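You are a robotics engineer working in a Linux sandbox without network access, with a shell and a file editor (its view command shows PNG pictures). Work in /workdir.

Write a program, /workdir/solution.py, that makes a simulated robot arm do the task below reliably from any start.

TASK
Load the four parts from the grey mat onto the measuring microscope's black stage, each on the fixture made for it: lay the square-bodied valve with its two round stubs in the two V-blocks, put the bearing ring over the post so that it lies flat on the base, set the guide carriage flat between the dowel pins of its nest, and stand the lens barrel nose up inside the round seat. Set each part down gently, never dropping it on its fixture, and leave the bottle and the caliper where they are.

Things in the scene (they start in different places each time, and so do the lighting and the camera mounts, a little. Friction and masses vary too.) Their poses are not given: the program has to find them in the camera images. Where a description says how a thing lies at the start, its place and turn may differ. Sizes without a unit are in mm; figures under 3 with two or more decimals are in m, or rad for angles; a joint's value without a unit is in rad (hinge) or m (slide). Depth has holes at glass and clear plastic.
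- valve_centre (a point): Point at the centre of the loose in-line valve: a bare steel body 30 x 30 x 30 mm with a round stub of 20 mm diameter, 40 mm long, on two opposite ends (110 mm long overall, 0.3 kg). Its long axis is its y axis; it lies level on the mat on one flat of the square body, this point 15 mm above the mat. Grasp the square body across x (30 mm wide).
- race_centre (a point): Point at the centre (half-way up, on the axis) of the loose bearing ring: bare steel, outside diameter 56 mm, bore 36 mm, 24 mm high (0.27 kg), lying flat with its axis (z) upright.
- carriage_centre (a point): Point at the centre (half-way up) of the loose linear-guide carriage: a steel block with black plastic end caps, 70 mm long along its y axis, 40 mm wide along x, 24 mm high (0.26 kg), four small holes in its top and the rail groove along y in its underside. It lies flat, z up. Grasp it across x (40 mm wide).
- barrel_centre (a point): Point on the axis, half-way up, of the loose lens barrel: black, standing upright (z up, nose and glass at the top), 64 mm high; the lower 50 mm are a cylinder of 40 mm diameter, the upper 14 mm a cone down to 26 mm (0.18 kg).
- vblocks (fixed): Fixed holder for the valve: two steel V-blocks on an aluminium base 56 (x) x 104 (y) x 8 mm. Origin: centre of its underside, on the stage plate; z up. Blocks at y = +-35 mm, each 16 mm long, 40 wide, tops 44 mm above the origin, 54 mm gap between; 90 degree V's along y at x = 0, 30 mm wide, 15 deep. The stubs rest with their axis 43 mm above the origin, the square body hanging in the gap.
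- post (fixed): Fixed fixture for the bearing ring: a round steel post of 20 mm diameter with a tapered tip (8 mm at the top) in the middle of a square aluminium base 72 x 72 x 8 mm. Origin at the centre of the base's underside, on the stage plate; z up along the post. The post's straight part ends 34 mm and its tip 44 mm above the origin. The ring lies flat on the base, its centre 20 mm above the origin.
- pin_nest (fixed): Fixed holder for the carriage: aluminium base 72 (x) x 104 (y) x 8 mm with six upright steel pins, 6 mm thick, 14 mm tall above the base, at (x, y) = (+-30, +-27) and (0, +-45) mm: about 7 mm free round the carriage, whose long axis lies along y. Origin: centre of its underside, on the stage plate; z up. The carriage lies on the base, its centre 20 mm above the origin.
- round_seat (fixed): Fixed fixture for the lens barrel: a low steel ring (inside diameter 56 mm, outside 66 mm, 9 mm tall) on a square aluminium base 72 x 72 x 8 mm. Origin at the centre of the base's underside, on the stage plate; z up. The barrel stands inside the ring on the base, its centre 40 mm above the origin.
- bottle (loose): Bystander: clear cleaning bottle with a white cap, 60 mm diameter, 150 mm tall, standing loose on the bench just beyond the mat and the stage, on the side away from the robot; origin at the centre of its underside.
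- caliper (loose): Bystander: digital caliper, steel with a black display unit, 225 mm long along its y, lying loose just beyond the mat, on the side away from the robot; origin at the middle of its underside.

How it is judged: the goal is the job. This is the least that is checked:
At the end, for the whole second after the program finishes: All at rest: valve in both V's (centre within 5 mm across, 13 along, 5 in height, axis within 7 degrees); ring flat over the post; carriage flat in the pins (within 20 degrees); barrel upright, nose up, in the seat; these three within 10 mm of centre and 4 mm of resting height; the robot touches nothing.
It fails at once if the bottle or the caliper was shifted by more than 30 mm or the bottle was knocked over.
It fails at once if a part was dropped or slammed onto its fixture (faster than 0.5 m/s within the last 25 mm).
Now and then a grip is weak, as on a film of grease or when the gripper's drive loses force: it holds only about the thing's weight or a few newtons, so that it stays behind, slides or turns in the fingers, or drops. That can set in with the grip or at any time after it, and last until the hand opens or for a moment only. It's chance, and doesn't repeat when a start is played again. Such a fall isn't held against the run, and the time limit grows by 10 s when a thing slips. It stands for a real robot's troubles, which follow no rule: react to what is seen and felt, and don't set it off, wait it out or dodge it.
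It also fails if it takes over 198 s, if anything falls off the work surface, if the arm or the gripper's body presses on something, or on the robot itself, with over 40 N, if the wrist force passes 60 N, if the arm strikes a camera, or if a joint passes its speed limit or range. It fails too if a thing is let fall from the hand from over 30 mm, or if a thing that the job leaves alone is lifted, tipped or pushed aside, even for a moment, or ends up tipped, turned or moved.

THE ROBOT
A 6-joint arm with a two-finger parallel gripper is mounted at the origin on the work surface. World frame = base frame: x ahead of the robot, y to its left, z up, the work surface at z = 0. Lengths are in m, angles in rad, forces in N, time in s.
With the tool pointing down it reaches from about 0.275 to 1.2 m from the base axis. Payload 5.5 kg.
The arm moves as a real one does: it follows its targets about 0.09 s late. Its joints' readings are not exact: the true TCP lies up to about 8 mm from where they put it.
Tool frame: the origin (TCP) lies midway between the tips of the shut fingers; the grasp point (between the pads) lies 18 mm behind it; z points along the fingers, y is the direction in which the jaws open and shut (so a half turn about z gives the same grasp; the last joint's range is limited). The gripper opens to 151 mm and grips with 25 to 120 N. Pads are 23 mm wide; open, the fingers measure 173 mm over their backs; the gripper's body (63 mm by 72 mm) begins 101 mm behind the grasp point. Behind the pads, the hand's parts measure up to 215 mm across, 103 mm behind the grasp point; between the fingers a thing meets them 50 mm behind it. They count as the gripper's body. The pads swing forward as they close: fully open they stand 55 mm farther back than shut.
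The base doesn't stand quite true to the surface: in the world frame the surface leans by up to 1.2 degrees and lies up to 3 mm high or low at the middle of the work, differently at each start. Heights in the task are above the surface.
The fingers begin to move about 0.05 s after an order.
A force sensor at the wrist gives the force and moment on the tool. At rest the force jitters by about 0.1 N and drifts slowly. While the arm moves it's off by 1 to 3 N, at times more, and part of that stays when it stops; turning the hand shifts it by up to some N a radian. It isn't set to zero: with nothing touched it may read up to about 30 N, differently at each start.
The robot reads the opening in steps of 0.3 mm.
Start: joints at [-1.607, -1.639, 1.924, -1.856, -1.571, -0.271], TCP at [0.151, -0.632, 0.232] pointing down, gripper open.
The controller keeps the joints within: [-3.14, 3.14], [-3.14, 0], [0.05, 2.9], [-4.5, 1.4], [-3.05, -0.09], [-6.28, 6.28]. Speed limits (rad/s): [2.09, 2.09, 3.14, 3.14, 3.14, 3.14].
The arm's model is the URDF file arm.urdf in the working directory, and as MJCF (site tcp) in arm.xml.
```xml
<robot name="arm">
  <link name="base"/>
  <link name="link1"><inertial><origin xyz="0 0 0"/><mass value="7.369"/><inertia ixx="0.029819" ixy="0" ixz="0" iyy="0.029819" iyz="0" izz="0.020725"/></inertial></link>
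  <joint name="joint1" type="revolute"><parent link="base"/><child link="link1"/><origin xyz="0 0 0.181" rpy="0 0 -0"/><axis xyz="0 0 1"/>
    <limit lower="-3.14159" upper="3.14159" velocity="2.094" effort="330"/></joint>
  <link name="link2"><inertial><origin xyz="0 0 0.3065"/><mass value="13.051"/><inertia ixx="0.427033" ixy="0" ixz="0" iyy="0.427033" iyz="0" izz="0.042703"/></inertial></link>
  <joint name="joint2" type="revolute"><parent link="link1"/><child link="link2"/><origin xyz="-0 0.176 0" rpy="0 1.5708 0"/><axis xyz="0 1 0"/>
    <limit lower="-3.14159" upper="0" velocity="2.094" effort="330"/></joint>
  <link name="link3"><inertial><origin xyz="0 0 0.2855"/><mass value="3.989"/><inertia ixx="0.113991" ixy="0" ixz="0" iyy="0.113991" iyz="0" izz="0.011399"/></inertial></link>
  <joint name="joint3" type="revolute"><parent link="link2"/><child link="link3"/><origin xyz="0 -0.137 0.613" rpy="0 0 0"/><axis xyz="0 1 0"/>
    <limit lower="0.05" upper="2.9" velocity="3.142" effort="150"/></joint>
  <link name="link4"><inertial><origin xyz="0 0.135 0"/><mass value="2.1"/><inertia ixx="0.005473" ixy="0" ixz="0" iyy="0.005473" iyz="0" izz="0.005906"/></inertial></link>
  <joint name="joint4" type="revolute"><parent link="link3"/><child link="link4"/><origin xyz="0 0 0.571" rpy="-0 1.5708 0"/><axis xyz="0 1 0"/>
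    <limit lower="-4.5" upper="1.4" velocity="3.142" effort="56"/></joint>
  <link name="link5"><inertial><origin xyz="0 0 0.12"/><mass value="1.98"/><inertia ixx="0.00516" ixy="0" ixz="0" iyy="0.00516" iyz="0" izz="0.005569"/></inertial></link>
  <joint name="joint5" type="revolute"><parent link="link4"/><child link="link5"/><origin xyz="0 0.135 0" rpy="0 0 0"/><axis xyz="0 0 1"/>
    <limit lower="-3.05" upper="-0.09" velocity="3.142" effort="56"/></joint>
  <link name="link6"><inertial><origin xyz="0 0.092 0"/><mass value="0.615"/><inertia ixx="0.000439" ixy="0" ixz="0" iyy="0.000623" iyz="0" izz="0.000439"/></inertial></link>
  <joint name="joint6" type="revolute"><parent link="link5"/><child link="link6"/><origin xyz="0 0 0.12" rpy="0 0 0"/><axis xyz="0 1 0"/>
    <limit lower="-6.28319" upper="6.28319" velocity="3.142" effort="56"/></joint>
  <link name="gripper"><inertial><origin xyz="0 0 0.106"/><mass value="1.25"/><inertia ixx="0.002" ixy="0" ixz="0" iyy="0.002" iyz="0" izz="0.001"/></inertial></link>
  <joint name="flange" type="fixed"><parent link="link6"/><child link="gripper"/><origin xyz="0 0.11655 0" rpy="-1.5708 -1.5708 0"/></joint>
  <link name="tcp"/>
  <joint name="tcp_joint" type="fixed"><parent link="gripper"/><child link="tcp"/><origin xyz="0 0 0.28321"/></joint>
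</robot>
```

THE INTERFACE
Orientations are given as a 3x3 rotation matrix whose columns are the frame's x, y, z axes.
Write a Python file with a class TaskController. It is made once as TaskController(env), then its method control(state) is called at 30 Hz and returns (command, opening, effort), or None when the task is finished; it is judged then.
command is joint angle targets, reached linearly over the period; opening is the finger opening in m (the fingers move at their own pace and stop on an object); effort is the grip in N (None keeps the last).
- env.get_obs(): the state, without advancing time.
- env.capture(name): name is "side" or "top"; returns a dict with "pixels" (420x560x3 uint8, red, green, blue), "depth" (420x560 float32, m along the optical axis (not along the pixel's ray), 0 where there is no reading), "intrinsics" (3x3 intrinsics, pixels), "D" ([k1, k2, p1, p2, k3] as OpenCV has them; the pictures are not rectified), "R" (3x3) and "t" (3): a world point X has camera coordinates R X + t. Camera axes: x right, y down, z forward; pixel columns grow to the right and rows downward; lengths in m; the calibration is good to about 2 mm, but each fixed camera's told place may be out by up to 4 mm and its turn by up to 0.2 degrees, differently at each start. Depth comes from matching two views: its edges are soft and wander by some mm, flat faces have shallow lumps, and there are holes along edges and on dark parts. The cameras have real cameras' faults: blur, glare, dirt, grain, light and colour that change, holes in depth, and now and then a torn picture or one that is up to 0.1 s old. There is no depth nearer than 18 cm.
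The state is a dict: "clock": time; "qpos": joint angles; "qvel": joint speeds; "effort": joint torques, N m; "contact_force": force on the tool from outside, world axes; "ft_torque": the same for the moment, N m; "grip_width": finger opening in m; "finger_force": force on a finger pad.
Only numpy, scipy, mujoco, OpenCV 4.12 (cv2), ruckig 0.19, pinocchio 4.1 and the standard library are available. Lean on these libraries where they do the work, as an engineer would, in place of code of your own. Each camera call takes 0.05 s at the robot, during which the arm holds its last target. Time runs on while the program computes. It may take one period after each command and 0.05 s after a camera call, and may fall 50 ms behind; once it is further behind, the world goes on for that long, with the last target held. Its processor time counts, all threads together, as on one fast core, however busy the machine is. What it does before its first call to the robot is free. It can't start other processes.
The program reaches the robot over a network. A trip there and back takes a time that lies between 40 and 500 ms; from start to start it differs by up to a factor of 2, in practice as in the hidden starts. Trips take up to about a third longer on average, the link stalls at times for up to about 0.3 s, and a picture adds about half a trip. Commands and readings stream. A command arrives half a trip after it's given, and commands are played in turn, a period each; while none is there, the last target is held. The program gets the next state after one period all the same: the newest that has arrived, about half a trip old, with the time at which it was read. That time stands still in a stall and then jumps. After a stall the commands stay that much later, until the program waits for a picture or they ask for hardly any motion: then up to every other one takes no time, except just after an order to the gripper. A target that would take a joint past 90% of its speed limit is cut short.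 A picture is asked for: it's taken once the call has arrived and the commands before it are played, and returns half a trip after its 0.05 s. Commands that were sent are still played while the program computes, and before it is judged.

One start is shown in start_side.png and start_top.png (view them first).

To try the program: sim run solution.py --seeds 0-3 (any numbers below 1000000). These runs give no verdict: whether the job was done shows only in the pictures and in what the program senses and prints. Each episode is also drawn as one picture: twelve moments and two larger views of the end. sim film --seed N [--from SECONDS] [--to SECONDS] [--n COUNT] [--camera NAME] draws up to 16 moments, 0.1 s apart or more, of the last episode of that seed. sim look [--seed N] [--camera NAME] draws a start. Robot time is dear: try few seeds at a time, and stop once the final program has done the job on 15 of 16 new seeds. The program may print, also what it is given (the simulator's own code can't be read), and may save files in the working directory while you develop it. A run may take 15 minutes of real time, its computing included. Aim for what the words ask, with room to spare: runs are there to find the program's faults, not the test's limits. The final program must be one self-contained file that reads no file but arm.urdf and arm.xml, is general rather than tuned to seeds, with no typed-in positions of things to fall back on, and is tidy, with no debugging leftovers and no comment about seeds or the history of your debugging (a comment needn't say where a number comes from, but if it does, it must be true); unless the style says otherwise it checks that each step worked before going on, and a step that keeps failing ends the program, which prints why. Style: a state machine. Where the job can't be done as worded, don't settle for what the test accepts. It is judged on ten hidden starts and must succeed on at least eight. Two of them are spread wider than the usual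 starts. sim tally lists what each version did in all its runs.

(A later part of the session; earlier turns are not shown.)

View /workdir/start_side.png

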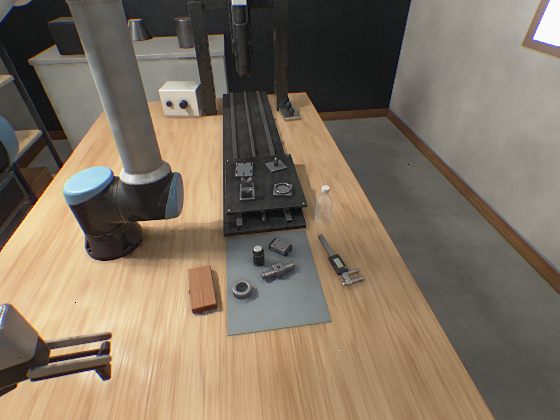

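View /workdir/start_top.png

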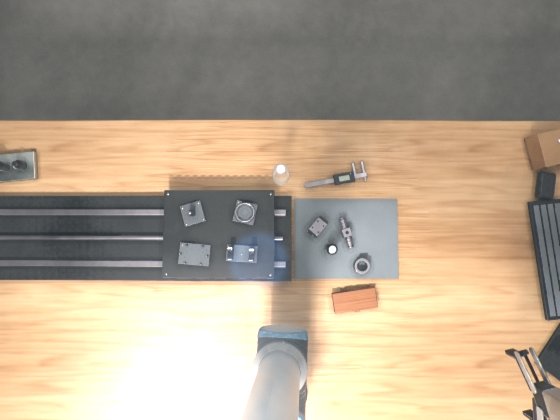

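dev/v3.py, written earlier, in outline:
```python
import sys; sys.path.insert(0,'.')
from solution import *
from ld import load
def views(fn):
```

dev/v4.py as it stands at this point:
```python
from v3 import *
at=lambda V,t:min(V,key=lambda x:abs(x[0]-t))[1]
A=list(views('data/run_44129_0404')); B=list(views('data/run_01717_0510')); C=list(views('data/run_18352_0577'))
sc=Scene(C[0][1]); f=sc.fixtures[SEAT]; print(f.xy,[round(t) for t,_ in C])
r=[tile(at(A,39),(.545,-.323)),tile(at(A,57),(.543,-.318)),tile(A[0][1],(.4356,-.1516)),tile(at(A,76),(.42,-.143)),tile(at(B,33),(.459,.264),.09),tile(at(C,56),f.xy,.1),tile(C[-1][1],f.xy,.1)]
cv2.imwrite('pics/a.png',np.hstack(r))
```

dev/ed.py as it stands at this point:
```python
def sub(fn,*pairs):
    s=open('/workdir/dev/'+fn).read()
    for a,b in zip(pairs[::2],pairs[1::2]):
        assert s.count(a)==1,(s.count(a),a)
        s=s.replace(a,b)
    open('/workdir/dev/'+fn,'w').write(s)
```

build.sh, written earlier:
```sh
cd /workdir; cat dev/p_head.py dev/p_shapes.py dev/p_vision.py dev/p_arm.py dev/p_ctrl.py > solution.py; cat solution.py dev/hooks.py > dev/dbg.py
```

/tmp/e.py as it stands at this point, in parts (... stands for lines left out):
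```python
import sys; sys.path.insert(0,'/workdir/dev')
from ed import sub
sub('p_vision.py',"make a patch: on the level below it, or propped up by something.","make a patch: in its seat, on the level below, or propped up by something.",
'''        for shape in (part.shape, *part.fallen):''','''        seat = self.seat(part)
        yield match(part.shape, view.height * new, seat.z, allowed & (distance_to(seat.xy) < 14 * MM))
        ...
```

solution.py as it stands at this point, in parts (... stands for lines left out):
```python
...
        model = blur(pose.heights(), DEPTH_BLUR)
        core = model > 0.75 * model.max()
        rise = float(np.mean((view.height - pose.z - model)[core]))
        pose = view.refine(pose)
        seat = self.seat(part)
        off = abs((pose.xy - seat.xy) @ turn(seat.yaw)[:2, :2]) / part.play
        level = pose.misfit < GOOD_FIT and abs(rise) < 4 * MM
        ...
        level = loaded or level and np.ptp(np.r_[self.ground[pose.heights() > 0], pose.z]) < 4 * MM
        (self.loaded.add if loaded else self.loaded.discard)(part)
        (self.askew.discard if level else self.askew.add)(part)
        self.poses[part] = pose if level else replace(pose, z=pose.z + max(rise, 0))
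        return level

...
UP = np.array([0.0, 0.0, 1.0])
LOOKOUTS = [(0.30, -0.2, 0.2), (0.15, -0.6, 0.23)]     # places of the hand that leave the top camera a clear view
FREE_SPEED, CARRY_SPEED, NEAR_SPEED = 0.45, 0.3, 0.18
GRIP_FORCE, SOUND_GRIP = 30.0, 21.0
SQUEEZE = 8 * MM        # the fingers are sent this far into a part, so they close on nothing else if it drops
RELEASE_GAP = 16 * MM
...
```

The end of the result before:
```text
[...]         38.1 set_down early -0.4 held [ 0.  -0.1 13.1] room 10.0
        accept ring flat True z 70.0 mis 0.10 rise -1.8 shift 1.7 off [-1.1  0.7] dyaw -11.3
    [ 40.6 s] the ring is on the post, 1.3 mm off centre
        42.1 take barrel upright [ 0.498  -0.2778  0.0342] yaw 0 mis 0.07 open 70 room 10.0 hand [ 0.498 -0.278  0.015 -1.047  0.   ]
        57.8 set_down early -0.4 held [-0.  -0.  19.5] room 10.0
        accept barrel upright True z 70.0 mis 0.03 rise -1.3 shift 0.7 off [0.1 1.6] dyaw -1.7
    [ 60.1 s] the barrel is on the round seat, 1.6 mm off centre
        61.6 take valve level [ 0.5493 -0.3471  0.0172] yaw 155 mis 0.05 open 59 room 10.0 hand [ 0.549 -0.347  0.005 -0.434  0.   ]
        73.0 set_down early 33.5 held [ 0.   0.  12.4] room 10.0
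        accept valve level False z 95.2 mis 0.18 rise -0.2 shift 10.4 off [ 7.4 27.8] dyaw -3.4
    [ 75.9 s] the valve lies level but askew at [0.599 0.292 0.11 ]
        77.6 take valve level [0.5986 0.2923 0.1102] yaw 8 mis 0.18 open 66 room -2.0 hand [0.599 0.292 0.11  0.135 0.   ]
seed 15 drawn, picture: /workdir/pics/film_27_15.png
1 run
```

```bash
cd /workdir; cat > dev/v4.py <<'E'
from v3 import *
C=list(views('data/run_18352_1154')); sc=Scene(C[0][1]); f=sc.fixtures[VBLOCKS]; print(f.xy,f.yaw)
v=C[-1][1]; r=[tile(C[0][1],f.xy,.1,S=10,h=20),tile(v,f.xy,.1,S=10,h=20)]
cv2.imwrite('pics/a.png',np.hstack(r))
E
python3 dev/v4.py; sim film --seed 15 --from 79 --to 81.7 --n 8 --camera side
```

View /workdir/pics/a.png

View /workdir/pics/film_27_15.png

```text
[0.59669112 0.26354543] 0.19439860376451948
picture: /workdir/pics/part_2_15.png
```

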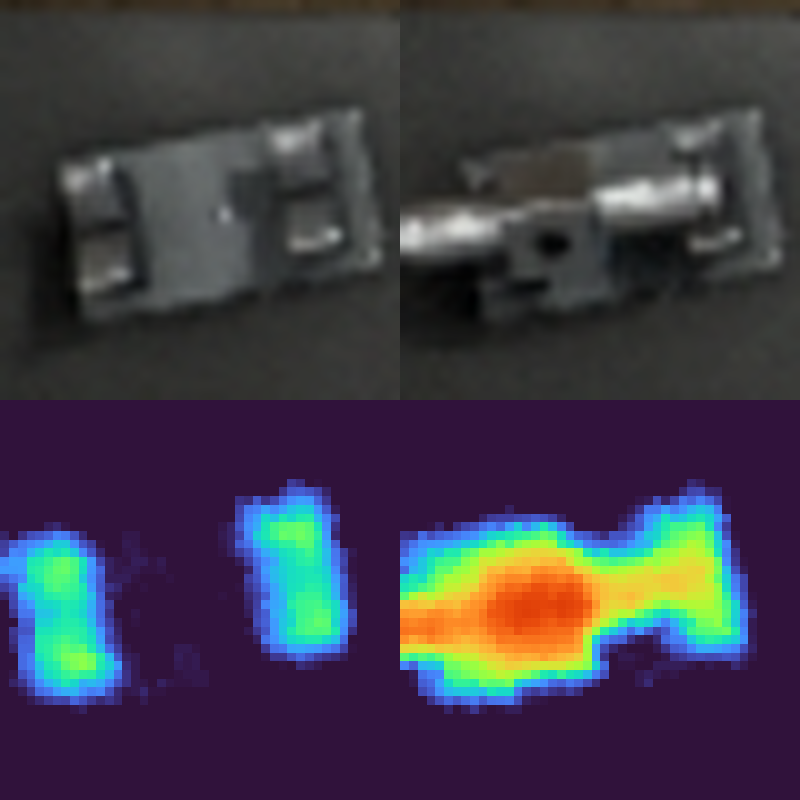

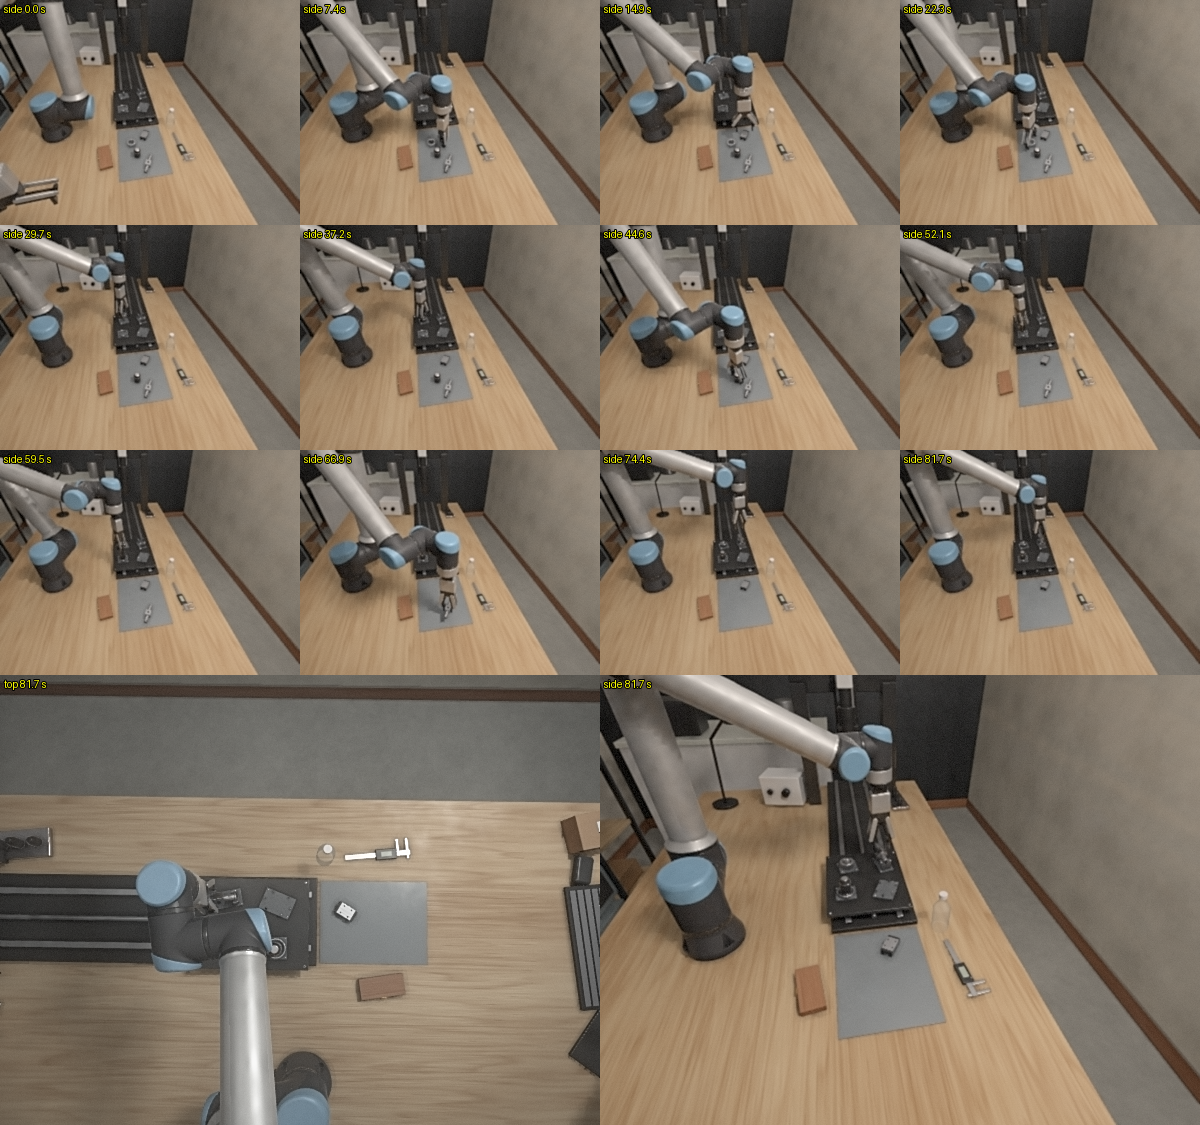

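```bash
cd /workdir; cat > /tmp/e.py <<'E'
import sys; sys.path.insert(0,'/workdir/dev')
from ed import sub
sub('p_vision.py',"        pose = view.refine(pose)\n        seat","        by_depth, pose = pose, view.refine(pose)\n        seat",
"replace(pose, z=pose.z + max(rise, 0))","replace(by_depth, z=pose.z + max(rise, 0))")
sub('p_ctrl.py',"GRIP_FORCE, SOUND_GRIP = 30.0, 21.0","GRIP_FORCE, SOUND_GRIP = 25.0, 17.0     # one finger alone pushes with twice the grip, which the wrist must bear")
E
python3 /tmp/e.py; sh dev/build.sh; sed -n '150,470p' solution.py
```

```bash
cd /workdir; sed -n '/- the job/,$p' solution.py
```

```text
CELL = 2.5 * MM                                 # of the height map
AREA = np.array([[0.2, -0.65], [0.9, 0.65]])    # the part of the bench in front of the robot
GRID = np.stack(np.meshgrid(*[np.arange(a, b, CELL) for a, b in AREA.T], indexing="ij"), -1)
DEPTH_BLUR = 3.5 * MM
CEILING = 0.17                                  # whatever is higher there is the arm itself
LINK_RADIUS = 0.07                              # of the arm's links, with a margin
GOOD_FIT, POOR_FIT = 0.25, 0.7


@dataclass
class Pose:
    """Where a thing stands: the centre of its underside and its turn, in the bench frame."""
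    shape: Shape
    xy: np.ndarray
    z: float
    yaw: float
    misfit: float = 0.0     # share of the shape that the height map doesn't bear out
    contrast: float = 0.0   # how well the colour picture bears out its edges

    @property
    def centre(self):
        return np.r_[self.xy, self.z + self.shape.size[2] * MM / 2]

    def heights(self, xy=GRID):
        local = (xy - self.xy) @ turn(self.yaw)[:2, :2] / MM
        return self.shape.height(local[..., 0], local[..., 1]) * MM

    def tops(self):
        """Height map of this thing alone."""
        heights = self.heights()
        return (heights > 0) * (heights + self.z)

    def extent(self, view):
        """The cells that it raises in a height map, with depth's soft edges and what it hides."""
        eye = view.to_camera.inverse().translation
        hidden = (self.xy - eye[:2]) * self.shape.size[2] * MM / (eye[2] - self.z)
        return grow((self.heights() > 0) | (self.heights(GRID - hidden) > 0), 10 * MM) > 0


def cell_of(xy):
    cells = np.clip(np.rint((xy - AREA[0]) / CELL).astype(int), 0, np.array(GRID.shape[:2]) - 1)
    return cells[..., 0], cells[..., 1]


def distance_to(xy):
    return np.linalg.norm(GRID - xy, axis=-1)


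def grow(image, radius):
    size = 2 * int(round(radius / CELL)) + 1
    return cv2.dilate(image.astype(np.float32), cv2.getStructuringElement(cv2.MORPH_ELLIPSE, (size, size)))


def largest_patch(mask):
    labels, count = ndimage.label(mask)
    return labels == 1 + np.argmax(np.bincount(labels.ravel())[1:]) if count else mask


def blur(image, sigma):
    return cv2.GaussianBlur(image.astype(np.float32), (0, 0), sigma / CELL)


def fit_plane(points):
    """Robust (a, b, c) of z = a x + b y + c, for the level that most of the points share."""
    basis = np.c_[points[:, :2], np.ones(len(points))]
    plane = np.array([0, 0, np.median(points[:, 2])])
    for band in np.array([15, 10, 6, 4, 4]) * MM:
        near = abs(basis @ plane - points[:, 2]) < band
        plane = np.linalg.lstsq(basis[near], points[near, 2], rcond=None)[0]
    return plane


class View:
    """Several pictures from one fixed camera, merged, with the height map that they give."""

    def __init__(self, frames, bench=None):
        first = frames[0]
        self.K, self.D = np.array(first["intrinsics"], float), np.array(first["D"], float)
        self.colour = np.median([f["pixels"] for f in frames], 0).astype(np.float32)
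        grey = cv2.GaussianBlur(self.colour.mean(2), (0, 0), 0.5)
        self.gradient = np.array([ndimage.spline_filter(g) for g in np.gradient(grey)])
        depths = np.array([f["depth"] for f in frames])
        count = (depths > 0).sum(0)
        rows, cols = np.nonzero(count)
        rays = cv2.undistortPoints(np.c_[cols, rows].astype(float)[:, None], self.K, self.D)[:, 0]
        local = np.c_[rays, np.ones(len(rays))] * (depths.sum(0)[rows, cols] / count[rows, cols])[:, None]
        world_to_camera = pin.SE3(np.array(first["R"], float), np.array(first["t"], float))
        self.bench = bench or self.find_bench((local - world_to_camera.translation) @ world_to_camera.rotation)
        self.to_camera = world_to_camera * self.bench
        points = (local - self.to_camera.translation) @ self.to_camera.rotation
        arm = np.zeros(count.shape, bool)
        arm[rows, cols] = points[:, 2] > CEILING
        self.points = points[~ndimage.binary_dilation(arm, iterations=5)[rows, cols]]
        self.height = self.height_map(self.points)

    @staticmethod
    def find_bench(points):
        """The frame whose xy plane is the work surface."""
        inside = np.all((points[:, :2] > AREA[0]) & (points[:, :2] < AREA[1]), 1) & (abs(points[:, 2]) < 0.02)
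        a, b, c = fit_plane(points[inside])
        lean = Rotation.align_vectors([[-a, -b, 1]], [[0, 0, 1]])[0]
        return pin.SE3(lean.as_matrix(), np.array([0, 0, c]))

    @staticmethod
    def height_map(points):
        cells = np.rint((points[:, :2] - AREA[0]) / CELL).astype(int)
        keep = np.all((cells >= 0) & (cells < GRID.shape[:2]), 1) & (points[:, 2] > -0.02)
        total, count = np.zeros((2, *GRID.shape[:2]))
        np.add.at(total, tuple(cells[keep].T), points[keep, 2])
        np.add.at(count, tuple(cells[keep].T), 1)
        total, count = blur(total, 1.5 * MM), blur(count, 1.5 * MM)
        nearest = ndimage.distance_transform_edt(count < 0.02, return_distances=False, return_indices=True)
        return (total / np.maximum(count, 1e-6))[tuple(nearest)]

    def project(self, points):
        """Pixel (column, row) of points in the bench frame."""
        local = points.reshape(-1, 3) @ self.to_camera.rotation.T + self.to_camera.translation
        pixels = cv2.projectPoints(local, np.zeros(3), np.zeros(3), self.K, self.D)[0]
        return pixels.reshape(*points.shape[:-1], 2)

    def refine(self, pose):
        """Slides the shape's edges onto those of the colour picture, which don't wander as depth's do."""
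        if pose.shape.edges is None:
            return pose
        edges = np.array(pose.shape.edges, float)
        points = edges[:, :3] * MM @ turn(pose.yaw).T
        normals = np.c_[edges[:, 3:], np.zeros(len(edges))] @ turn(pose.yaw).T
        swing = np.cross([0, 0, 1], points)
        points += [*pose.xy, pose.z]
        pixels = self.project(points)
        along_x, along_y, along_yaw, along_normal = [(self.project(points + MM * d) - pixels) / MM
                                                     for d in (np.eye(3)[0], np.eye(3)[1], swing, normals)]
        along_normal /= np.linalg.norm(along_normal, axis=1, keepdims=True)
        motion = np.array([along_x * MM, along_y * MM, along_yaw * np.radians(1) * bool(pose.shape.period)])

        def contrast(shifts, order):
            at = np.moveaxis(pixels + np.tensordot(shifts, motion, 1), -1, 0)[::-1]
            down, right = [ndimage.map_coordinates(g, at, order=order, prefilter=False) for g in self.gradient]
            return right * along_normal[:, 0] + down * along_normal[:, 1]

        steps = np.arange(-7.5, 8, 1.5)
        shifts = np.stack(np.meshgrid(steps, steps, steps if pose.shape.period else [0.0]), -1).reshape(-1, 3)
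        col, row = np.rint(self.project(pose.centre)).astype(int)
        scale = 1 + np.percentile(np.hypot(*self.gradient[:, max(row - 12, 0):row + 13, max(col - 12, 0):col + 13]), 80)

        def cost(values, shift):
            return -np.arcsinh(values / scale).mean(-1) + 0.001 * np.square(shift).sum(-1)

        start = shifts[np.argmin(cost(contrast(shifts, 1), shifts))]
        best = optimize.minimize(lambda s: cost(contrast(s, 3), s), start, method="Nelder-Mead",
                                 options=dict(initial_simplex=start + np.r_[np.zeros((1, 3)), np.eye(3)], xatol=0.05))
        return replace(pose, xy=pose.xy + best.x[:2] * MM, yaw=pose.yaw + np.radians(best.x[2]) * bool(pose.shape.period),
                       contrast=-best.fun)


def match(shape, height, support, allowed):
    """The pose on a level support, centred on an allowed cell, that fits a height map best."""
    half = 30
    offsets = np.stack(np.meshgrid(*[np.arange(-half, half + 1) * CELL] * 2, indexing="ij"), -1)

    def search(cells, yaws):
        low, high = cells.min(0), cells.max(0) + 1
        patch = padded[low[0]:high[0] + 2 * half, low[1]:high[1] + 2 * half]
        best = None
        for yaw in yaws:
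            sharp = Pose(shape, np.zeros(2), 0, yaw).heights(offsets)
            model = blur(sharp, DEPTH_BLUR)
            weight = (blur(sharp > 0, 5 * MM) > 0.05).astype(np.float32)
            energy = (weight * model ** 2).sum()
            misfit = 1 + (cv2.matchTemplate(patch ** 2, weight, cv2.TM_CCORR)
                          - 2 * cv2.matchTemplate(patch, weight * model, cv2.TM_CCORR))[tuple((cells - low).T)] / energy
            i = np.argmin(misfit)
            if best is None or misfit[i] < best.misfit:
                best = Pose(shape, GRID[tuple(cells[i])], support, yaw, float(misfit[i]))
        return best

    padded = np.pad(np.maximum(height - support, 0).astype(np.float32), half)
    cells = np.argwhere(allowed)
    if not len(cells):
        return Pose(shape, np.zeros(2), support, 0, np.inf)
    if not shape.period:
        return search(cells, [0.0])
    rough = search(cells, np.arange(0, shape.period, np.radians(15)))
    near = np.linalg.norm(GRID[allowed] - rough.xy, axis=1) < 8 * MM
    return search(cells[near], rough.yaw + np.radians(np.arange(-10, 11, 2)))


class Scene:
    """The fixtures, the parts, and the heights of everything that stays where it is."""

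    def __init__(self, view):
        height = view.height
        stage = ndimage.binary_fill_holes(largest_patch(ndimage.binary_opening(height > 40 * MM, iterations=4)))
        plate = ndimage.binary_erosion(stage, iterations=4)
        if plate.sum() * CELL ** 2 < 0.04:
            raise Failure("the stage is not in view")
        stage_z = float(np.percentile(height[plate], 40))
        self.fixtures = self.find([VBLOCKS, POST, NEST, SEAT], view, height * plate, stage_z, plate)

        off_stage = grow(stage, 20 * MM) == 0
        found = self.find([BARREL, VALVE, RING, CARRIAGE], view, height, 0.0, off_stage & (blur(height, 12 * MM) > 7 * MM))
        extents = np.any([pose.extent(view) for pose in found.values()], 0)
        self.mat_z = float(np.median(height[(grow(extents, 20 * MM) > 0) & ~extents]))
        self.mat_xy = np.mean([pose.xy for pose in found.values()], 0)
        self.poses = {part: replace(found[part.shape], z=self.mat_z) for part in PARTS}
        self.loaded, self.askew = set(), set()
        self.background = np.where(extents, self.mat_z, height)

        ground = np.where(self.background > self.mat_z + 6 * MM, self.background, self.mat_z)
        ground[plate] = stage_z
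        self.ground = np.max([ground, self.bottle(view), *[pose.tops() for pose in self.fixtures.values()]], 0)
        self.link_floor = grow(self.ground, LINK_RADIUS) + LINK_RADIUS

    @staticmethod
    def find(shapes, view, height, support, allowed):
        poses = {}
        for shape in shapes:
            pose = match(shape, height, support, allowed)
            if pose.misfit > 2 * GOOD_FIT:
                raise Failure(f"nothing of {shape.size} mm is in view")
            poses[shape] = view.refine(pose)
            allowed = allowed & ~pose.extent(view)
        return poses

    @staticmethod
    def bottle(view):
        """Height map of the clear bottle, of which depth shows only the cap."""
        caps = np.zeros(GRID.shape[:2])
        points = view.points[view.points[:, 2] > 135 * MM]
        caps[cell_of(points[np.all((points[:, :2] > AREA[0]) & (points[:, :2] < AREA[1]), 1), :2])] = 155 * MM
        return grow(caps, 22 * MM)

    def terrain(self, without=None):
        """Height map of all that the hand has to keep clear of."""
        return np.max([self.ground, *[pose.tops() for part, pose in self.poses.items() if part is not without]], 0)

    def exact(self, part):
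        """Whether a part rests level and the right way up, so that its pose is known well."""
        return part not in self.askew and self.poses[part].shape is part.shape

    def strays(self):
        """Parts that lie on or by a fixture without being loaded."""
        return [part for part in PARTS if part not in self.loaded
                and any(np.linalg.norm(self.poses[part].xy - fixture.xy) < 0.11 for fixture in self.fixtures.values())]

    def seat(self, part):
        fixture = self.fixtures[part.fixture]
        return Pose(part.shape, fixture.xy, fixture.z + part.seat, fixture.yaw)

    def free_spots(self, without, room):
        """Places on the mat with room around them, nearest to its middle first."""
        space = ndimage.distance_transform_edt(self.terrain(without) < self.mat_z + 3 * MM) * CELL
        score = np.minimum(space, room) - 0.15 * distance_to(self.mat_xy)
        for _ in range(4):
            spot = GRID[np.unravel_index(np.argmax(score), score.shape)]
            score[distance_to(spot) < 40 * MM] = -np.inf
            yield spot

    def update(self, view, disturbed):
        """Finds every part again: where it was last known to be, or else wherever something new stands."""
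        new = ndimage.binary_opening(view.height - self.background > 6 * MM)
        missing = []
        for part, last in self.poses.items():
            pose = match(last.shape, view.height * new, last.z, distance_to(last.xy) < 14 * MM)
            if part is not disturbed and last.shape is part.shape and pose.misfit < GOOD_FIT and self.accept(part, pose, view):
                new &= ~pose.extent(view)
            else:
                missing.append(part)
        while missing:
            patch = largest_patch(ndimage.binary_opening(new, iterations=2))
            poses = {part: list(self.explanations(part, view, new, patch)) for part in missing}
            part = min(missing, key=lambda part: min((pose.misfit for pose in poses[part]), default=np.inf))
            if not any(pose.misfit < POOR_FIT for pose in poses[part]):
                raise Failure(f"the {part.name} is not in view")
            pose = self.likeliest(part, poses[part], view)
            self.accept(part, pose, view)
            new &= ~pose.extent(view)
            missing.remove(part)

    @staticmethod
    def likeliest(part, poses, view):
        """The best of some poses. Colour has a say between those that depth can hardly tell apart."""
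        best = min(poses, key=lambda pose: pose.misfit)
        alike = [pose for pose in poses if pose.misfit < best.misfit + 0.15
                 and abs(pose.z - best.z) < MM and pose.shape.size[2] == best.shape.size[2]]
        if best.shape.period > np.pi:
            alike.append(replace(best, yaw=best.yaw + np.pi, misfit=best.misfit + 0.01))
        return min(alike, key=lambda pose: pose.misfit - 0.25 * view.refine(pose).contrast - 0.04 * (pose.shape is part.shape))

    def explanations(self, part, view, new, patch):
        """Poses of a part that might make a patch: in its seat, on the level below, or propped up by something."""
        if not patch.any():
            return
        level, top = np.median(self.ground[patch]), np.percentile(view.height[patch], 92)
        allowed = ndimage.binary_fill_holes(grow(patch, 10 * MM))
        seat = self.seat(part)
        yield match(part.shape, view.height * new, seat.z, allowed & (distance_to(seat.xy) < 14 * MM))
        for shape in (part.shape, *part.fallen):
            yield match(shape, view.height * new, level, allowed)
            propped = top - shape.size[2] * MM
            if level + 3 * MM < propped < grow(self.ground, 10 * MM)[patch].max() + 3 * MM:
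                pose = match(shape, view.height * new, propped, allowed)
                yield replace(pose, misfit=pose.misfit + 0.1)

    def accept(self, part, pose, view):
        """Records a part's pose and how it rests. Returns whether it rests level."""
        model = blur(pose.heights(), DEPTH_BLUR)
        core = model > 0.75 * model.max()
        rise = float(np.mean((view.height - pose.z - model)[core]))
        by_depth, pose = pose, view.refine(pose)
        seat = self.seat(part)
        off = abs((pose.xy - seat.xy) @ turn(seat.yaw)[:2, :2]) / part.play
        level = pose.misfit < GOOD_FIT and abs(rise) < 4 * MM
        if part.shape.period:
            centred = off.max() < 1 and abs(wrap(pose.yaw - seat.yaw, np.pi)) < np.radians(6 if part.shape is VALVE else 18)
        else:
            centred = np.linalg.norm(off) < 1
        loaded = level and centred and pose.shape is part.shape and abs(pose.z + rise - seat.z) < 4 * MM
        level = loaded or level and np.ptp(np.r_[self.ground[pose.heights() > 0], pose.z]) < 4 * MM
        (self.loaded.add if loaded else self.loaded.discard)(part)
        (self.askew.discard if level else self.askew.add)(part)
```

```text
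# ---------------------------------------------------------------- the job

UP = np.array([0.0, 0.0, 1.0])
LOOKOUTS = [(0.30, -0.2, 0.2), (0.15, -0.6, 0.23)]     # places of the hand that leave the top camera a clear view
FREE_SPEED, CARRY_SPEED, NEAR_SPEED = 0.45, 0.3, 0.18
GRIP_FORCE, SOUND_GRIP = 25.0, 17.0     # one finger alone pushes with twice the grip, which the wrist must bear
SQUEEZE = 8 * MM        # the fingers are sent this far into a part, so they close on nothing else if it drops
RELEASE_GAP = 16 * MM
PINCH_SPEED = 30 * MM
TOUCH_FORCE, PRESS_FORCE, TOUCH_MOMENT = 3.0, 18.0, 0.03
# The arm is a stiff spring and its readings come late. Keeping the target no more than a set lead
# below the last reading bounds the force of a contact, whatever the delay. A part on a flat meets
# about 15 N/mm, the fingertips on the mat 30 N/mm, and a stub on the flank of a V up to 50 N/mm.
FLAT_LEAD, FLANK_LEAD, TOUCH_LEAD = 2.3 * MM, 1.2 * MM, 0.9 * MM
KNOWN = 2.2 * MM        # doubt along the pads that is small enough to take a part
MAX_FEELS, MAX_TRIES = 4, 7


class State(Enum):
    SURVEY = auto()     # find the stage, the fixtures and the parts
    PROBE = auto()      # touch the mat to learn the hand's height
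    CHOOSE = auto()     # settle on the next part and grasp
    FEEL = auto()       # pinch a part only to learn the hand's offset
    GRASP = auto()
    LIFT = auto()       # raise the part a little and check the grip
    LOAD = auto()       # carry the part to its fixture and lower it
    PUT_BACK = auto()   # set the part on the mat, righting it if it had fallen over
    RELEASE = auto()
    WITHDRAW = auto()   # rise clear of a part whose pose is in doubt
    INSPECT = auto()    # draw back and find all parts again
    DONE = auto()


@dataclass
class Grasp:
    part: Part
    pose: np.ndarray            # of the hand
    width: float
    opening: float
    room: float = 0.0           # by which the hand clears other things
    tilt: float = 0.0           # the change of pitch that rights the part
    held: np.ndarray = None     # the part's centre in the hand frame


def first_touch(gaps, pushes):
    """How far a part lay to one side of closing jaws, and the doubt in that.

    Takes the jaws' spare opening over time and the moment with which the part pushed back along them."""
    one_sided = gaps > 0.5 * MM
    first = np.argmax((abs(pushes) > TOUCH_MOMENT) | ~one_sided)
    after, before = np.maximum(gaps[[first, max(first - 1, 0)]], 0) / 2
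    side = np.clip(pushes[first:][one_sided[first:]].sum() / (4 * TOUCH_MOMENT), -1, 1)
    gap = (before + after) / 2
    return side * gap, (before - after) / 2 + (1 - abs(side)) * gap


class TaskController:
    """The state machine. A state is a generator that yields once a period and returns the next state."""

    def __init__(self, env):
        self.env = env
        self.arm = Arm()
        self.scene = self.calibration = self.grasp = self.reading = self.left_at = None
        self.opening = 151 * MM
        self.holding = False
        self.feels, self.tries, self.refusals = 0, Counter(), Counter()
        self.top_side = {}
        self.steps = self.run()

    def control(self, state):
        self.reading = state
        try:
            next(self.steps)
        except StopIteration:
            return None
        return self.arm.joints, self.opening, GRIP_FORCE

    def run(self):
        states = {State.SURVEY: self.survey, State.PROBE: self.probe, State.CHOOSE: self.choose, State.FEEL: self.feel,
                  State.GRASP: self.take, State.LIFT: self.lift, State.LOAD: self.load, State.PUT_BACK: self.put_back,
                  State.RELEASE: self.release, State.WITHDRAW: self.withdraw, State.INSPECT: self.inspect}
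        state = State.SURVEY
        while state is not State.DONE:
            try:
                state = yield from states[state]()
            except PartLost:
                self.say(f"the {self.grasp.part.name} slipped from the fingers in {state.name}")
                self.holding = False
                state = State.WITHDRAW
            except Failure as failure:
                self.say(f"stopped in {state.name}: {failure}")
                return
        self.say("all four parts are on their fixtures")

    def say(self, text):
        print(f"[{self.reading['clock']:5.1f} s] {text}")

    # ---- states

    def survey(self):
        view, self.scene = self.look(None, Scene)
        self.arm.start(view.bench, self.reading["qpos"])
        self.calibration = Calibration(self.arm, self.scene.mat_xy)
        start, square = self.arm.joints, self.arm.solve(self.arm.pose)
        for share in np.linspace(0.1, 1, 10):
            self.arm.joints = start + share * (square - start)
            yield
        return State.PROBE

    def probe(self):
        spot = next(self.scene.free_spots(None, 50 * MM))
        pose = np.r_[spot, self.scene.mat_z + 14 * MM, self.arm.pose[3], 0]
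        terrain, points = grow(self.scene.terrain(), 12 * MM), hand_points(0)
        pose = min((pose + [0, 0, 0, yaw, 0] for yaw in np.radians([0, 45, 90, 135])),
                   key=lambda p: lowest_height(terrain, points, p))
        self.opening = 0.0
        yield from self.travel(self.arm.nearest_turn(pose))
        height = yield from self.lower(np.inf, self.scene.mat_z - 16 * MM, TOUCH_LEAD)
        if height is None:
            raise Failure("the fingers did not meet the mat where the camera sees it")
        self.calibration.learn(self.arm.pose, UP, self.scene.mat_z - height, 0.5 * MM)
        yield from self.move(self.arm.pose + [0, 0, 20 * MM, 0, 0], NEAR_SPEED)
        return State.CHOOSE

    def choose(self):
        waiting = sorted((part for part in PARTS if part not in self.scene.loaded), key=lambda part: self.refusals[part])
        if not waiting:
            return State.DONE
        yield
        options = {part: self.grasps(part) for part in waiting}
        waiting = [part for part in self.scene.strays() if options[part]] or waiting
        for room, part in product(np.array([7, 4.5, 2, 0, -np.inf]) * MM, waiting):
            clear = [grasp for grasp in options[part] if grasp.room >= room]
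            if clear:
                break
        else:
            raise Failure(f"there is no room for the fingers at the {waiting[0].name}")
        known = [grasp for grasp in clear if self.doubt_along_pads(grasp) < KNOWN]
        if known or not self.scene.exact(part) or self.feels == MAX_FEELS:
            self.grasp = max(known or clear, key=self.merit)
            return State.GRASP
        self.grasp = max((grasp for part in options if self.scene.exact(part) for grasp in options[part]), key=self.lesson)
        return State.FEEL

    def feel(self):
        self.feels += 1
        if not (yield from self.pinch()):
            return State.RELEASE
        self.opening = self.grasp.opening
        yield from self.await_fingers()
        pose, across = self.scene.poses[self.grasp.part], heading(self.grasp.pose[3])[:2]
        pose.xy = pose.xy + across * (across @ (self.calibration.actual(self.arm.pose)[:2] - pose.xy))
        return State.CHOOSE

    def take(self):
        grasp, pose = self.grasp, self.scene.poses[self.grasp.part]
        if self.tries[grasp.part] == MAX_TRIES:
            raise Failure(f"the {grasp.part.name} is not loaded after {MAX_TRIES} tries")
        self.tries[grasp.part] += 1
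        if not (yield from self.pinch()):
            return State.RELEASE
        hand = self.calibration.actual(self.arm.pose)
        grasp.held = (pose.centre - hand[:3]) @ turn(*hand[3:]) * [0, 1, 1]
        self.holding = True
        return State.LIFT

    def lift(self):
        part, start = self.grasp.part, self.arm.pose
        yield from self.move(start + [0, 0, 6 * MM, 0, 0], NEAR_SPEED / 3)
        yield from self.until(lambda: self.sensed_height() > start[2] + 5 * MM, 2)
        if self.reading["finger_force"] > SOUND_GRIP:
            return State.LOAD if self.scene.exact(part) else State.PUT_BACK
        self.say(f"the grip on the {part.name} is weak")
        yield from self.lower(start[2], start[2] - MM, FLANK_LEAD)
        return State.RELEASE

    def load(self):
        grasp, part = self.grasp, self.grasp.part
        seat = self.scene.seat(part)
        yaws = [seat.yaw] if part.shape.period else self.arm.pose[3] + np.radians([0, 30, -30, 60, -60, 90])
        pose = self.roomiest([self.arm.nearest_turn(np.r_[seat.centre, yaw, 0]) for yaw in yaws])
        if pose is None or any(np.linalg.norm(self.scene.poses[other].xy - seat.xy) < 0.09
                               for other in self.scene.strays() if other is not part):
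            self.say(f"the {part.fixture.name} is not free")
            return State.PUT_BACK
        early = yield from self.set_down(pose, max(part.rim, part.slide), FLANK_LEAD if part.fixture is VBLOCKS else FLAT_LEAD)
        if early is None or early > min(part.rim - 2.5 * MM, 8 * MM):
            self.say(f"the {part.name} did not come to rest at the depth of its seat")
            self.refusals[part] += 1
            return State.PUT_BACK
        self.scene.poses[part] = seat
        if abs(early) < 3 * MM:
            self.left_at = self.arm.pose
        return State.RELEASE

    def put_back(self):
        grasp, part = self.grasp, self.grasp.part
        shape = self.scene.poses[part].shape
        height = self.scene.mat_z + shape.size[1 if grasp.tilt else 2] * MM / 2
        yaws = self.arm.pose[3] + np.radians([0, 45, -45, 90, -90, 135, -135, 180, -180])
        pose = self.roomiest([np.r_[spot, height, yaw, self.arm.pose[4] + grasp.tilt]
                              for spot in self.scene.free_spots(part, 85 * MM)
                              for yaw in yaws if abs(yaw - MID_YAW) < 1.2 * np.pi])
        if pose is None:
            raise Failure(f"there is no room on the mat for the {part.name}")
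        if (yield from self.set_down(pose, part.slide, FLAT_LEAD)) is None:
            raise Failure(f"the {part.name} did not meet the mat")
        if grasp.tilt:
            self.top_side[part] = heading(pose[3] + grasp.tilt) * (shape is CARRIAGE_INVERTED)
        self.scene.poses[part] = Pose(part.shape, (pose[:3] + turn(*pose[3:]) @ grasp.held)[:2], self.scene.mat_z, pose[3])
        return State.RELEASE

    def release(self):
        self.holding = False
        self.opening = self.grasp.opening if self.grasp.held is None else self.grasp.width + RELEASE_GAP
        yield from self.await_fingers()
        return State.WITHDRAW if self.left_at is None else State.INSPECT

    def withdraw(self):
        above = self.arm.pose.copy()
        above[2] = max(above[2], LOOKOUTS[0][2])
        yield from self.move(above, CARRY_SPEED)
        return State.INSPECT

    def inspect(self):
        part = self.grasp.part
        for lookout in LOOKOUTS:
            yield from self.travel(self.arm.nearest_turn(np.r_[lookout, np.pi / 2, 0]))
            try:
                self.look_until_still(part if self.left_at is None else None)
                break
            except Failure:
                if lookout is LOOKOUTS[-1]:
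                    raise
        pose = self.scene.poses[part]
        if part in self.scene.loaded:
            off = np.linalg.norm(pose.xy - self.scene.seat(part).xy)
            self.say(f"the {part.name} is on the {part.fixture.name}, {off / MM:.1f} mm off centre")
            if self.left_at is not None and part.fixture is not VBLOCKS:    # the V's move the valve when it is let go
                hand = turn(self.left_at[3])
                offset = pose.centre - self.left_at[:3] - hand @ self.grasp.held
                for axis, noise in zip(hand.T, (0.8 * MM, 1.5 * MM)):
                    self.calibration.learn(self.left_at, axis, axis @ offset, noise)
        else:
            self.say(f"the {part.name} lies {pose.shape.name}{' but askew' * (part in self.scene.askew)} "
                     f"at {np.round(pose.centre, 3)}")
        self.left_at = None
        return State.CHOOSE

    # ---- planning

    def grasps(self, part):
        """The grasps of a part that the arm can reach and that clear everything else."""
        pose = self.scene.poses[part]
        size = np.array(pose.shape.size) * MM
        terrain = self.scene.terrain(without=part)
        grown = [(room, grow(terrain, room)) for room in np.arange(8, -1, -1) * CELL]
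        fallen = pose.shape is not part.shape
        yaws = pose.yaw + np.arange(0, (2 if fallen else 1) * np.pi - 0.01, pose.shape.period or np.radians(15))
        if pose.shape is CARRIAGE_ON_SIDE:
            yaws = [yaw for yaw in yaws if heading(yaw + np.pi / 2) @ self.top_side.get(part, np.zeros(3)) >= 0]
        result = []
        for yaw, pitch in product(yaws, np.radians([-45, -35, -25, 0] if fallen else [0])):
            tip = np.array([0, 0, part.tips])
            if fallen:
                # The fingertips' corners stay clear of the support both before and after righting.
                tip = np.array([0, 0, size[2] / 2]) - 14 * MM * turn(0, pitch)[:, 2]
                tip[1:] = np.maximum(tip[1:], 6 * MM + PAD_WIDTH / 2 * abs(turn(0, pitch)[1:, 1]) - [size[1] / 2, 0])
            tcp = np.r_[pose.xy, pose.z] + turn(yaw) @ tip - pad_retreat(size[0]) * turn(yaw, pitch)[:, 2]
            hand = self.arm.nearest_turn(np.r_[tcp, yaw, pitch])
            if self.arm.reaches(hand, self.scene.link_floor):
                result += self.fit_fingers(part, hand, grown)
        # A fallen part is taken from straight above only if it has to be moved before it can be righted.
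        return [grasp for grasp in result if grasp.tilt and grasp.room > 0] or result

    def fit_fingers(self, part, hand, grown):
        """For each height of the hand at which the fingers fit round a part, the grasp with the most room."""
        width = self.scene.poses[part].shape.size[0] * MM
        doubt_across, doubt_along = [self.calibration.doubt(hand, axis) for axis in turn(hand[3]).T[:2]]
        least_gap = 2 * doubt_across + (2 if self.scene.exact(part) else 6) * MM
        best = {}
        for gap in np.array([10, 7.5, 5, 2.5]) * MM:
            opening = width + 2 * (least_gap + gap)
            points = hand_points(opening, width)
            floors = [(room, lowest_height(heights, points, hand) + 3 * MM) for room, heights in grown]
            for raised in np.array([0, 4, 8, 12]) * MM:
                outside = next((room for room, floor in floors if floor < hand[2] + raised), None)
                if outside is not None:
                    room = min(gap, outside + MM - 2 * max(doubt_across, doubt_along)) - raised
                    if raised not in best or room > best[raised].room:
                        best[raised] = Grasp(part, hand + [0, 0, raised, 0, 0], width, opening, room, -np.sign(hand[4]) * np.pi / 2)
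        return list(best.values())

    def doubt_along_pads(self, grasp):
        return self.calibration.doubt(grasp.pose, heading(grasp.pose[3] + np.pi / 2))

    def merit(self, grasp):
        """Room counts most; then being sure of the part's place along the pads, a small turn and an even tilt."""
        return (grasp.room - 2 * self.doubt_along_pads(grasp)
                - 0.3 * MM * abs(grasp.pose[3] - self.arm.pose[3]) + 4 * MM * abs(grasp.pose[4]))

    def lesson(self, grasp):
        """How much a pinch would teach. A round part may be missed while the hand's place is in doubt."""
        risk = 0 if grasp.part.shape.period else 2 * self.doubt_along_pads(grasp)
        return self.calibration.doubt(grasp.pose, heading(grasp.pose[3])) + 0.3 * min(grasp.room, 5 * MM) + min(grasp.room, 0) - risk

    def roomiest(self, targets):
        """Of some (x, y, z of the held part's centre, yaw, pitch), the hand pose with the most room, if any has."""
        poses = [np.r_[target[:3] - turn(*target[3:]) @ self.grasp.held, target[3:]] for target in targets]
        terrain, points = self.scene.terrain(without=self.grasp.part), hand_points(self.grasp.width + RELEASE_GAP)
        for room in np.array([12.5, 7.5, 2.5, 0]) * MM:
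            heights = grow(terrain, room)
            for pose in poses:
                if lowest_height(heights, points, pose) < pose[2] - MM and self.arm.reaches(pose, self.scene.link_floor):
                    return pose
        return None

    # ---- actions

    def look(self, bench, interpret):
        """Takes pictures until they can be made sense of."""
        for remaining in (2, 1, 0):
            view = View([self.env.capture("top") for _ in range(3)], bench)
            try:
                return view, interpret(view)
            except Failure:
                if not remaining:
                    raise

    def look_until_still(self, disturbed):
        """Finds the parts, and again for as long as one that has fallen over may be rolling."""
        for _ in range(8):
            before = dict(self.scene.poses)
            self.look(self.arm.bench, lambda view: self.scene.update(view, disturbed))
            if all(pose.shape is part.shape or np.linalg.norm(pose.xy - before[part].xy) < 3 * MM
                   for part, pose in self.scene.poses.items()):
                return
        raise Failure("a part does not come to rest")

    def tick(self):
        """Lets one period pass, watching the grip."""
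        yield
        if self.holding and self.reading["grip_width"] < self.opening + MM:
            raise PartLost

    def move(self, goal, speed):
        for _ in self.arm.line(goal, speed):
            yield from self.tick()

    def travel(self, goal, opening=None):
        """Takes the hand up, across and down to a pose, high enough for it and its load to clear all things."""
        start = self.calibration.actual(self.arm.pose)
        grasp = self.grasp if self.holding else None
        terrain = grow(self.scene.terrain(without=grasp and grasp.part), 15 * MM)
        points = hand_points(max(self.opening, opening or 0) + SQUEEZE, 0)
        if grasp:
            half = np.array(self.scene.poses[grasp.part].shape.size) / 2
            load = box_points(-half - [0, 0, grasp.part.slide / MM], half) @ turn(0, grasp.pose[4])
            points = np.r_[points, load + grasp.held]
        cruise = 8 * MM + max(lowest_height(terrain, points, pose) for pose in np.linspace(start, goal, 40))
        if start[2] < cruise:
            yield from self.move(self.arm.pose + [0, 0, cruise - start[2], 0, 0], CARRY_SPEED)
        if opening is not None:
            self.opening = opening
        above = np.r_[goal[:2], max(goal[2], cruise), goal[3:]]
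        yield from self.move(self.calibration.command(above), CARRY_SPEED if grasp else FREE_SPEED)
        if not grasp and goal[2] < cruise:
            yield from self.await_fingers()
        yield from self.move(self.calibration.command(goal), NEAR_SPEED)

    def until(self, condition, timeout):
        """Waits for a condition. Returns whether it came about."""
        for _ in range(int(timeout / DT)):
            if condition():
                return True
            yield from self.tick()
        return False

    def await_fingers(self):
        if not (yield from self.until(lambda: abs(self.reading["grip_width"] - self.opening) < 2 * MM, 3)):
            raise Failure("the fingers are blocked")

    def sensed_place(self):
        return self.arm.frame(self.reading["qpos"]).translation

    def sensed_height(self):
        return self.sensed_place()[2]

    def settle(self):
        """Waits for the arm to stand at its target. Returns the wrist's force and moment, or None if it is held up."""
        if not (yield from self.until(lambda: np.linalg.norm(self.sensed_place() - self.arm.pose[:3]) < 0.8 * MM
                                      and np.abs(self.reading["qvel"]).max() < 0.015, 3)):
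            return None
        wrenches = []
        for _ in range(5):
            yield from self.tick()
            wrenches.append([self.reading["contact_force"], self.reading["ft_torque"]])
        return np.median(wrenches, 0)

    def pinch(self):
        """Closes the fingers slowly on a part. Returns whether they grip it soundly.

        The finger that touches first, and the opening at which it does, tell how far off the hand is."""
        grasp, pose = self.grasp, self.scene.poses[self.grasp.part]
        exact = self.scene.exact(grasp.part)
        yield from self.travel(grasp.pose, grasp.opening)
        rest = yield from self.settle()
        if rest is None:
            self.say(f"the fingers do not get round the {grasp.part.name}")
            return False
        across = heading(grasp.pose[3])
        narrowest = grasp.width - SQUEEZE * (1 if exact else 2)
        record = {}
        for _ in range(int(((self.opening - narrowest) / PINCH_SPEED + 1.5) / DT)):
            push = np.cross(self.reading["ft_torque"] - rest[1], -UP) @ across
            record[self.reading["clock"]] = self.reading["grip_width"] - grasp.width, push
            if self.reading["finger_force"] > SOUND_GRIP:
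                break
            self.opening = max(self.opening - PINCH_SPEED * DT, narrowest)
            yield
        width = self.reading["grip_width"]
        if self.reading["finger_force"] <= SOUND_GRIP or exact and abs(width - grasp.width) > 4 * MM:
            self.say(f"the grip on the {grasp.part.name} is not sound")
            return False
        if exact:
            aside, doubt = first_touch(*np.transpose(list(record.values())))
            self.opening = narrowest
            self.calibration.learn(self.arm.pose, across, across @ (pose.centre - self.arm.pose[:3]) - aside, MM + doubt)
        else:
            self.opening, grasp.width = width - SQUEEZE, width
        return True

    def set_down(self, pose, search, lead):
        """Lowers the held part by feel from a height above a pose. Returns how far above the pose it stopped."""
        yield from self.travel(pose + [0, 0, search + 3 * MM, 0, 0])
        expected = self.calibration.command(pose)[2]
        height = yield from self.lower(expected, expected - 10 * MM, lead)
        return None if height is None else height - expected

    def lower(self, expected, limit, search_lead):
        """Goes down until a contact stops the hand. Returns the height of it, or None if there is none.

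        A part that touches early is pressed lightly, so that it comes level if it has turned in the fingers."""
        rest = yield from self.settle()
        if rest is None:
            self.arm.aim_at_height(self.sensed_height())
            return self.arm.pose[2]
        sag = self.sensed_height() - self.arm.pose[2]
        progress = np.inf, 0.0
        while True:
            height, clock = self.sensed_height() - sag, self.reading["clock"]
            force = self.reading["contact_force"] - rest[0]
            touching = force[2] > TOUCH_FORCE
            if not touching or height < progress[0] - 0.3 * MM:
                progress = height, clock
            if touching and (height < expected + 3 * MM or np.linalg.norm(force) > PRESS_FORCE or clock > progress[1] + 1):
                self.arm.aim_at_height(height)
                return height
            if height < limit:
                return None
            lead = np.clip(height - expected - 2.5 * MM, TOUCH_LEAD, min(search_lead, 1.5 * TOUCH_LEAD) if touching else search_lead)
            self.arm.aim_at_height(max(self.arm.pose[2] - lead / 0.3 * DT, height - lead))
            yield from self.tick()
```

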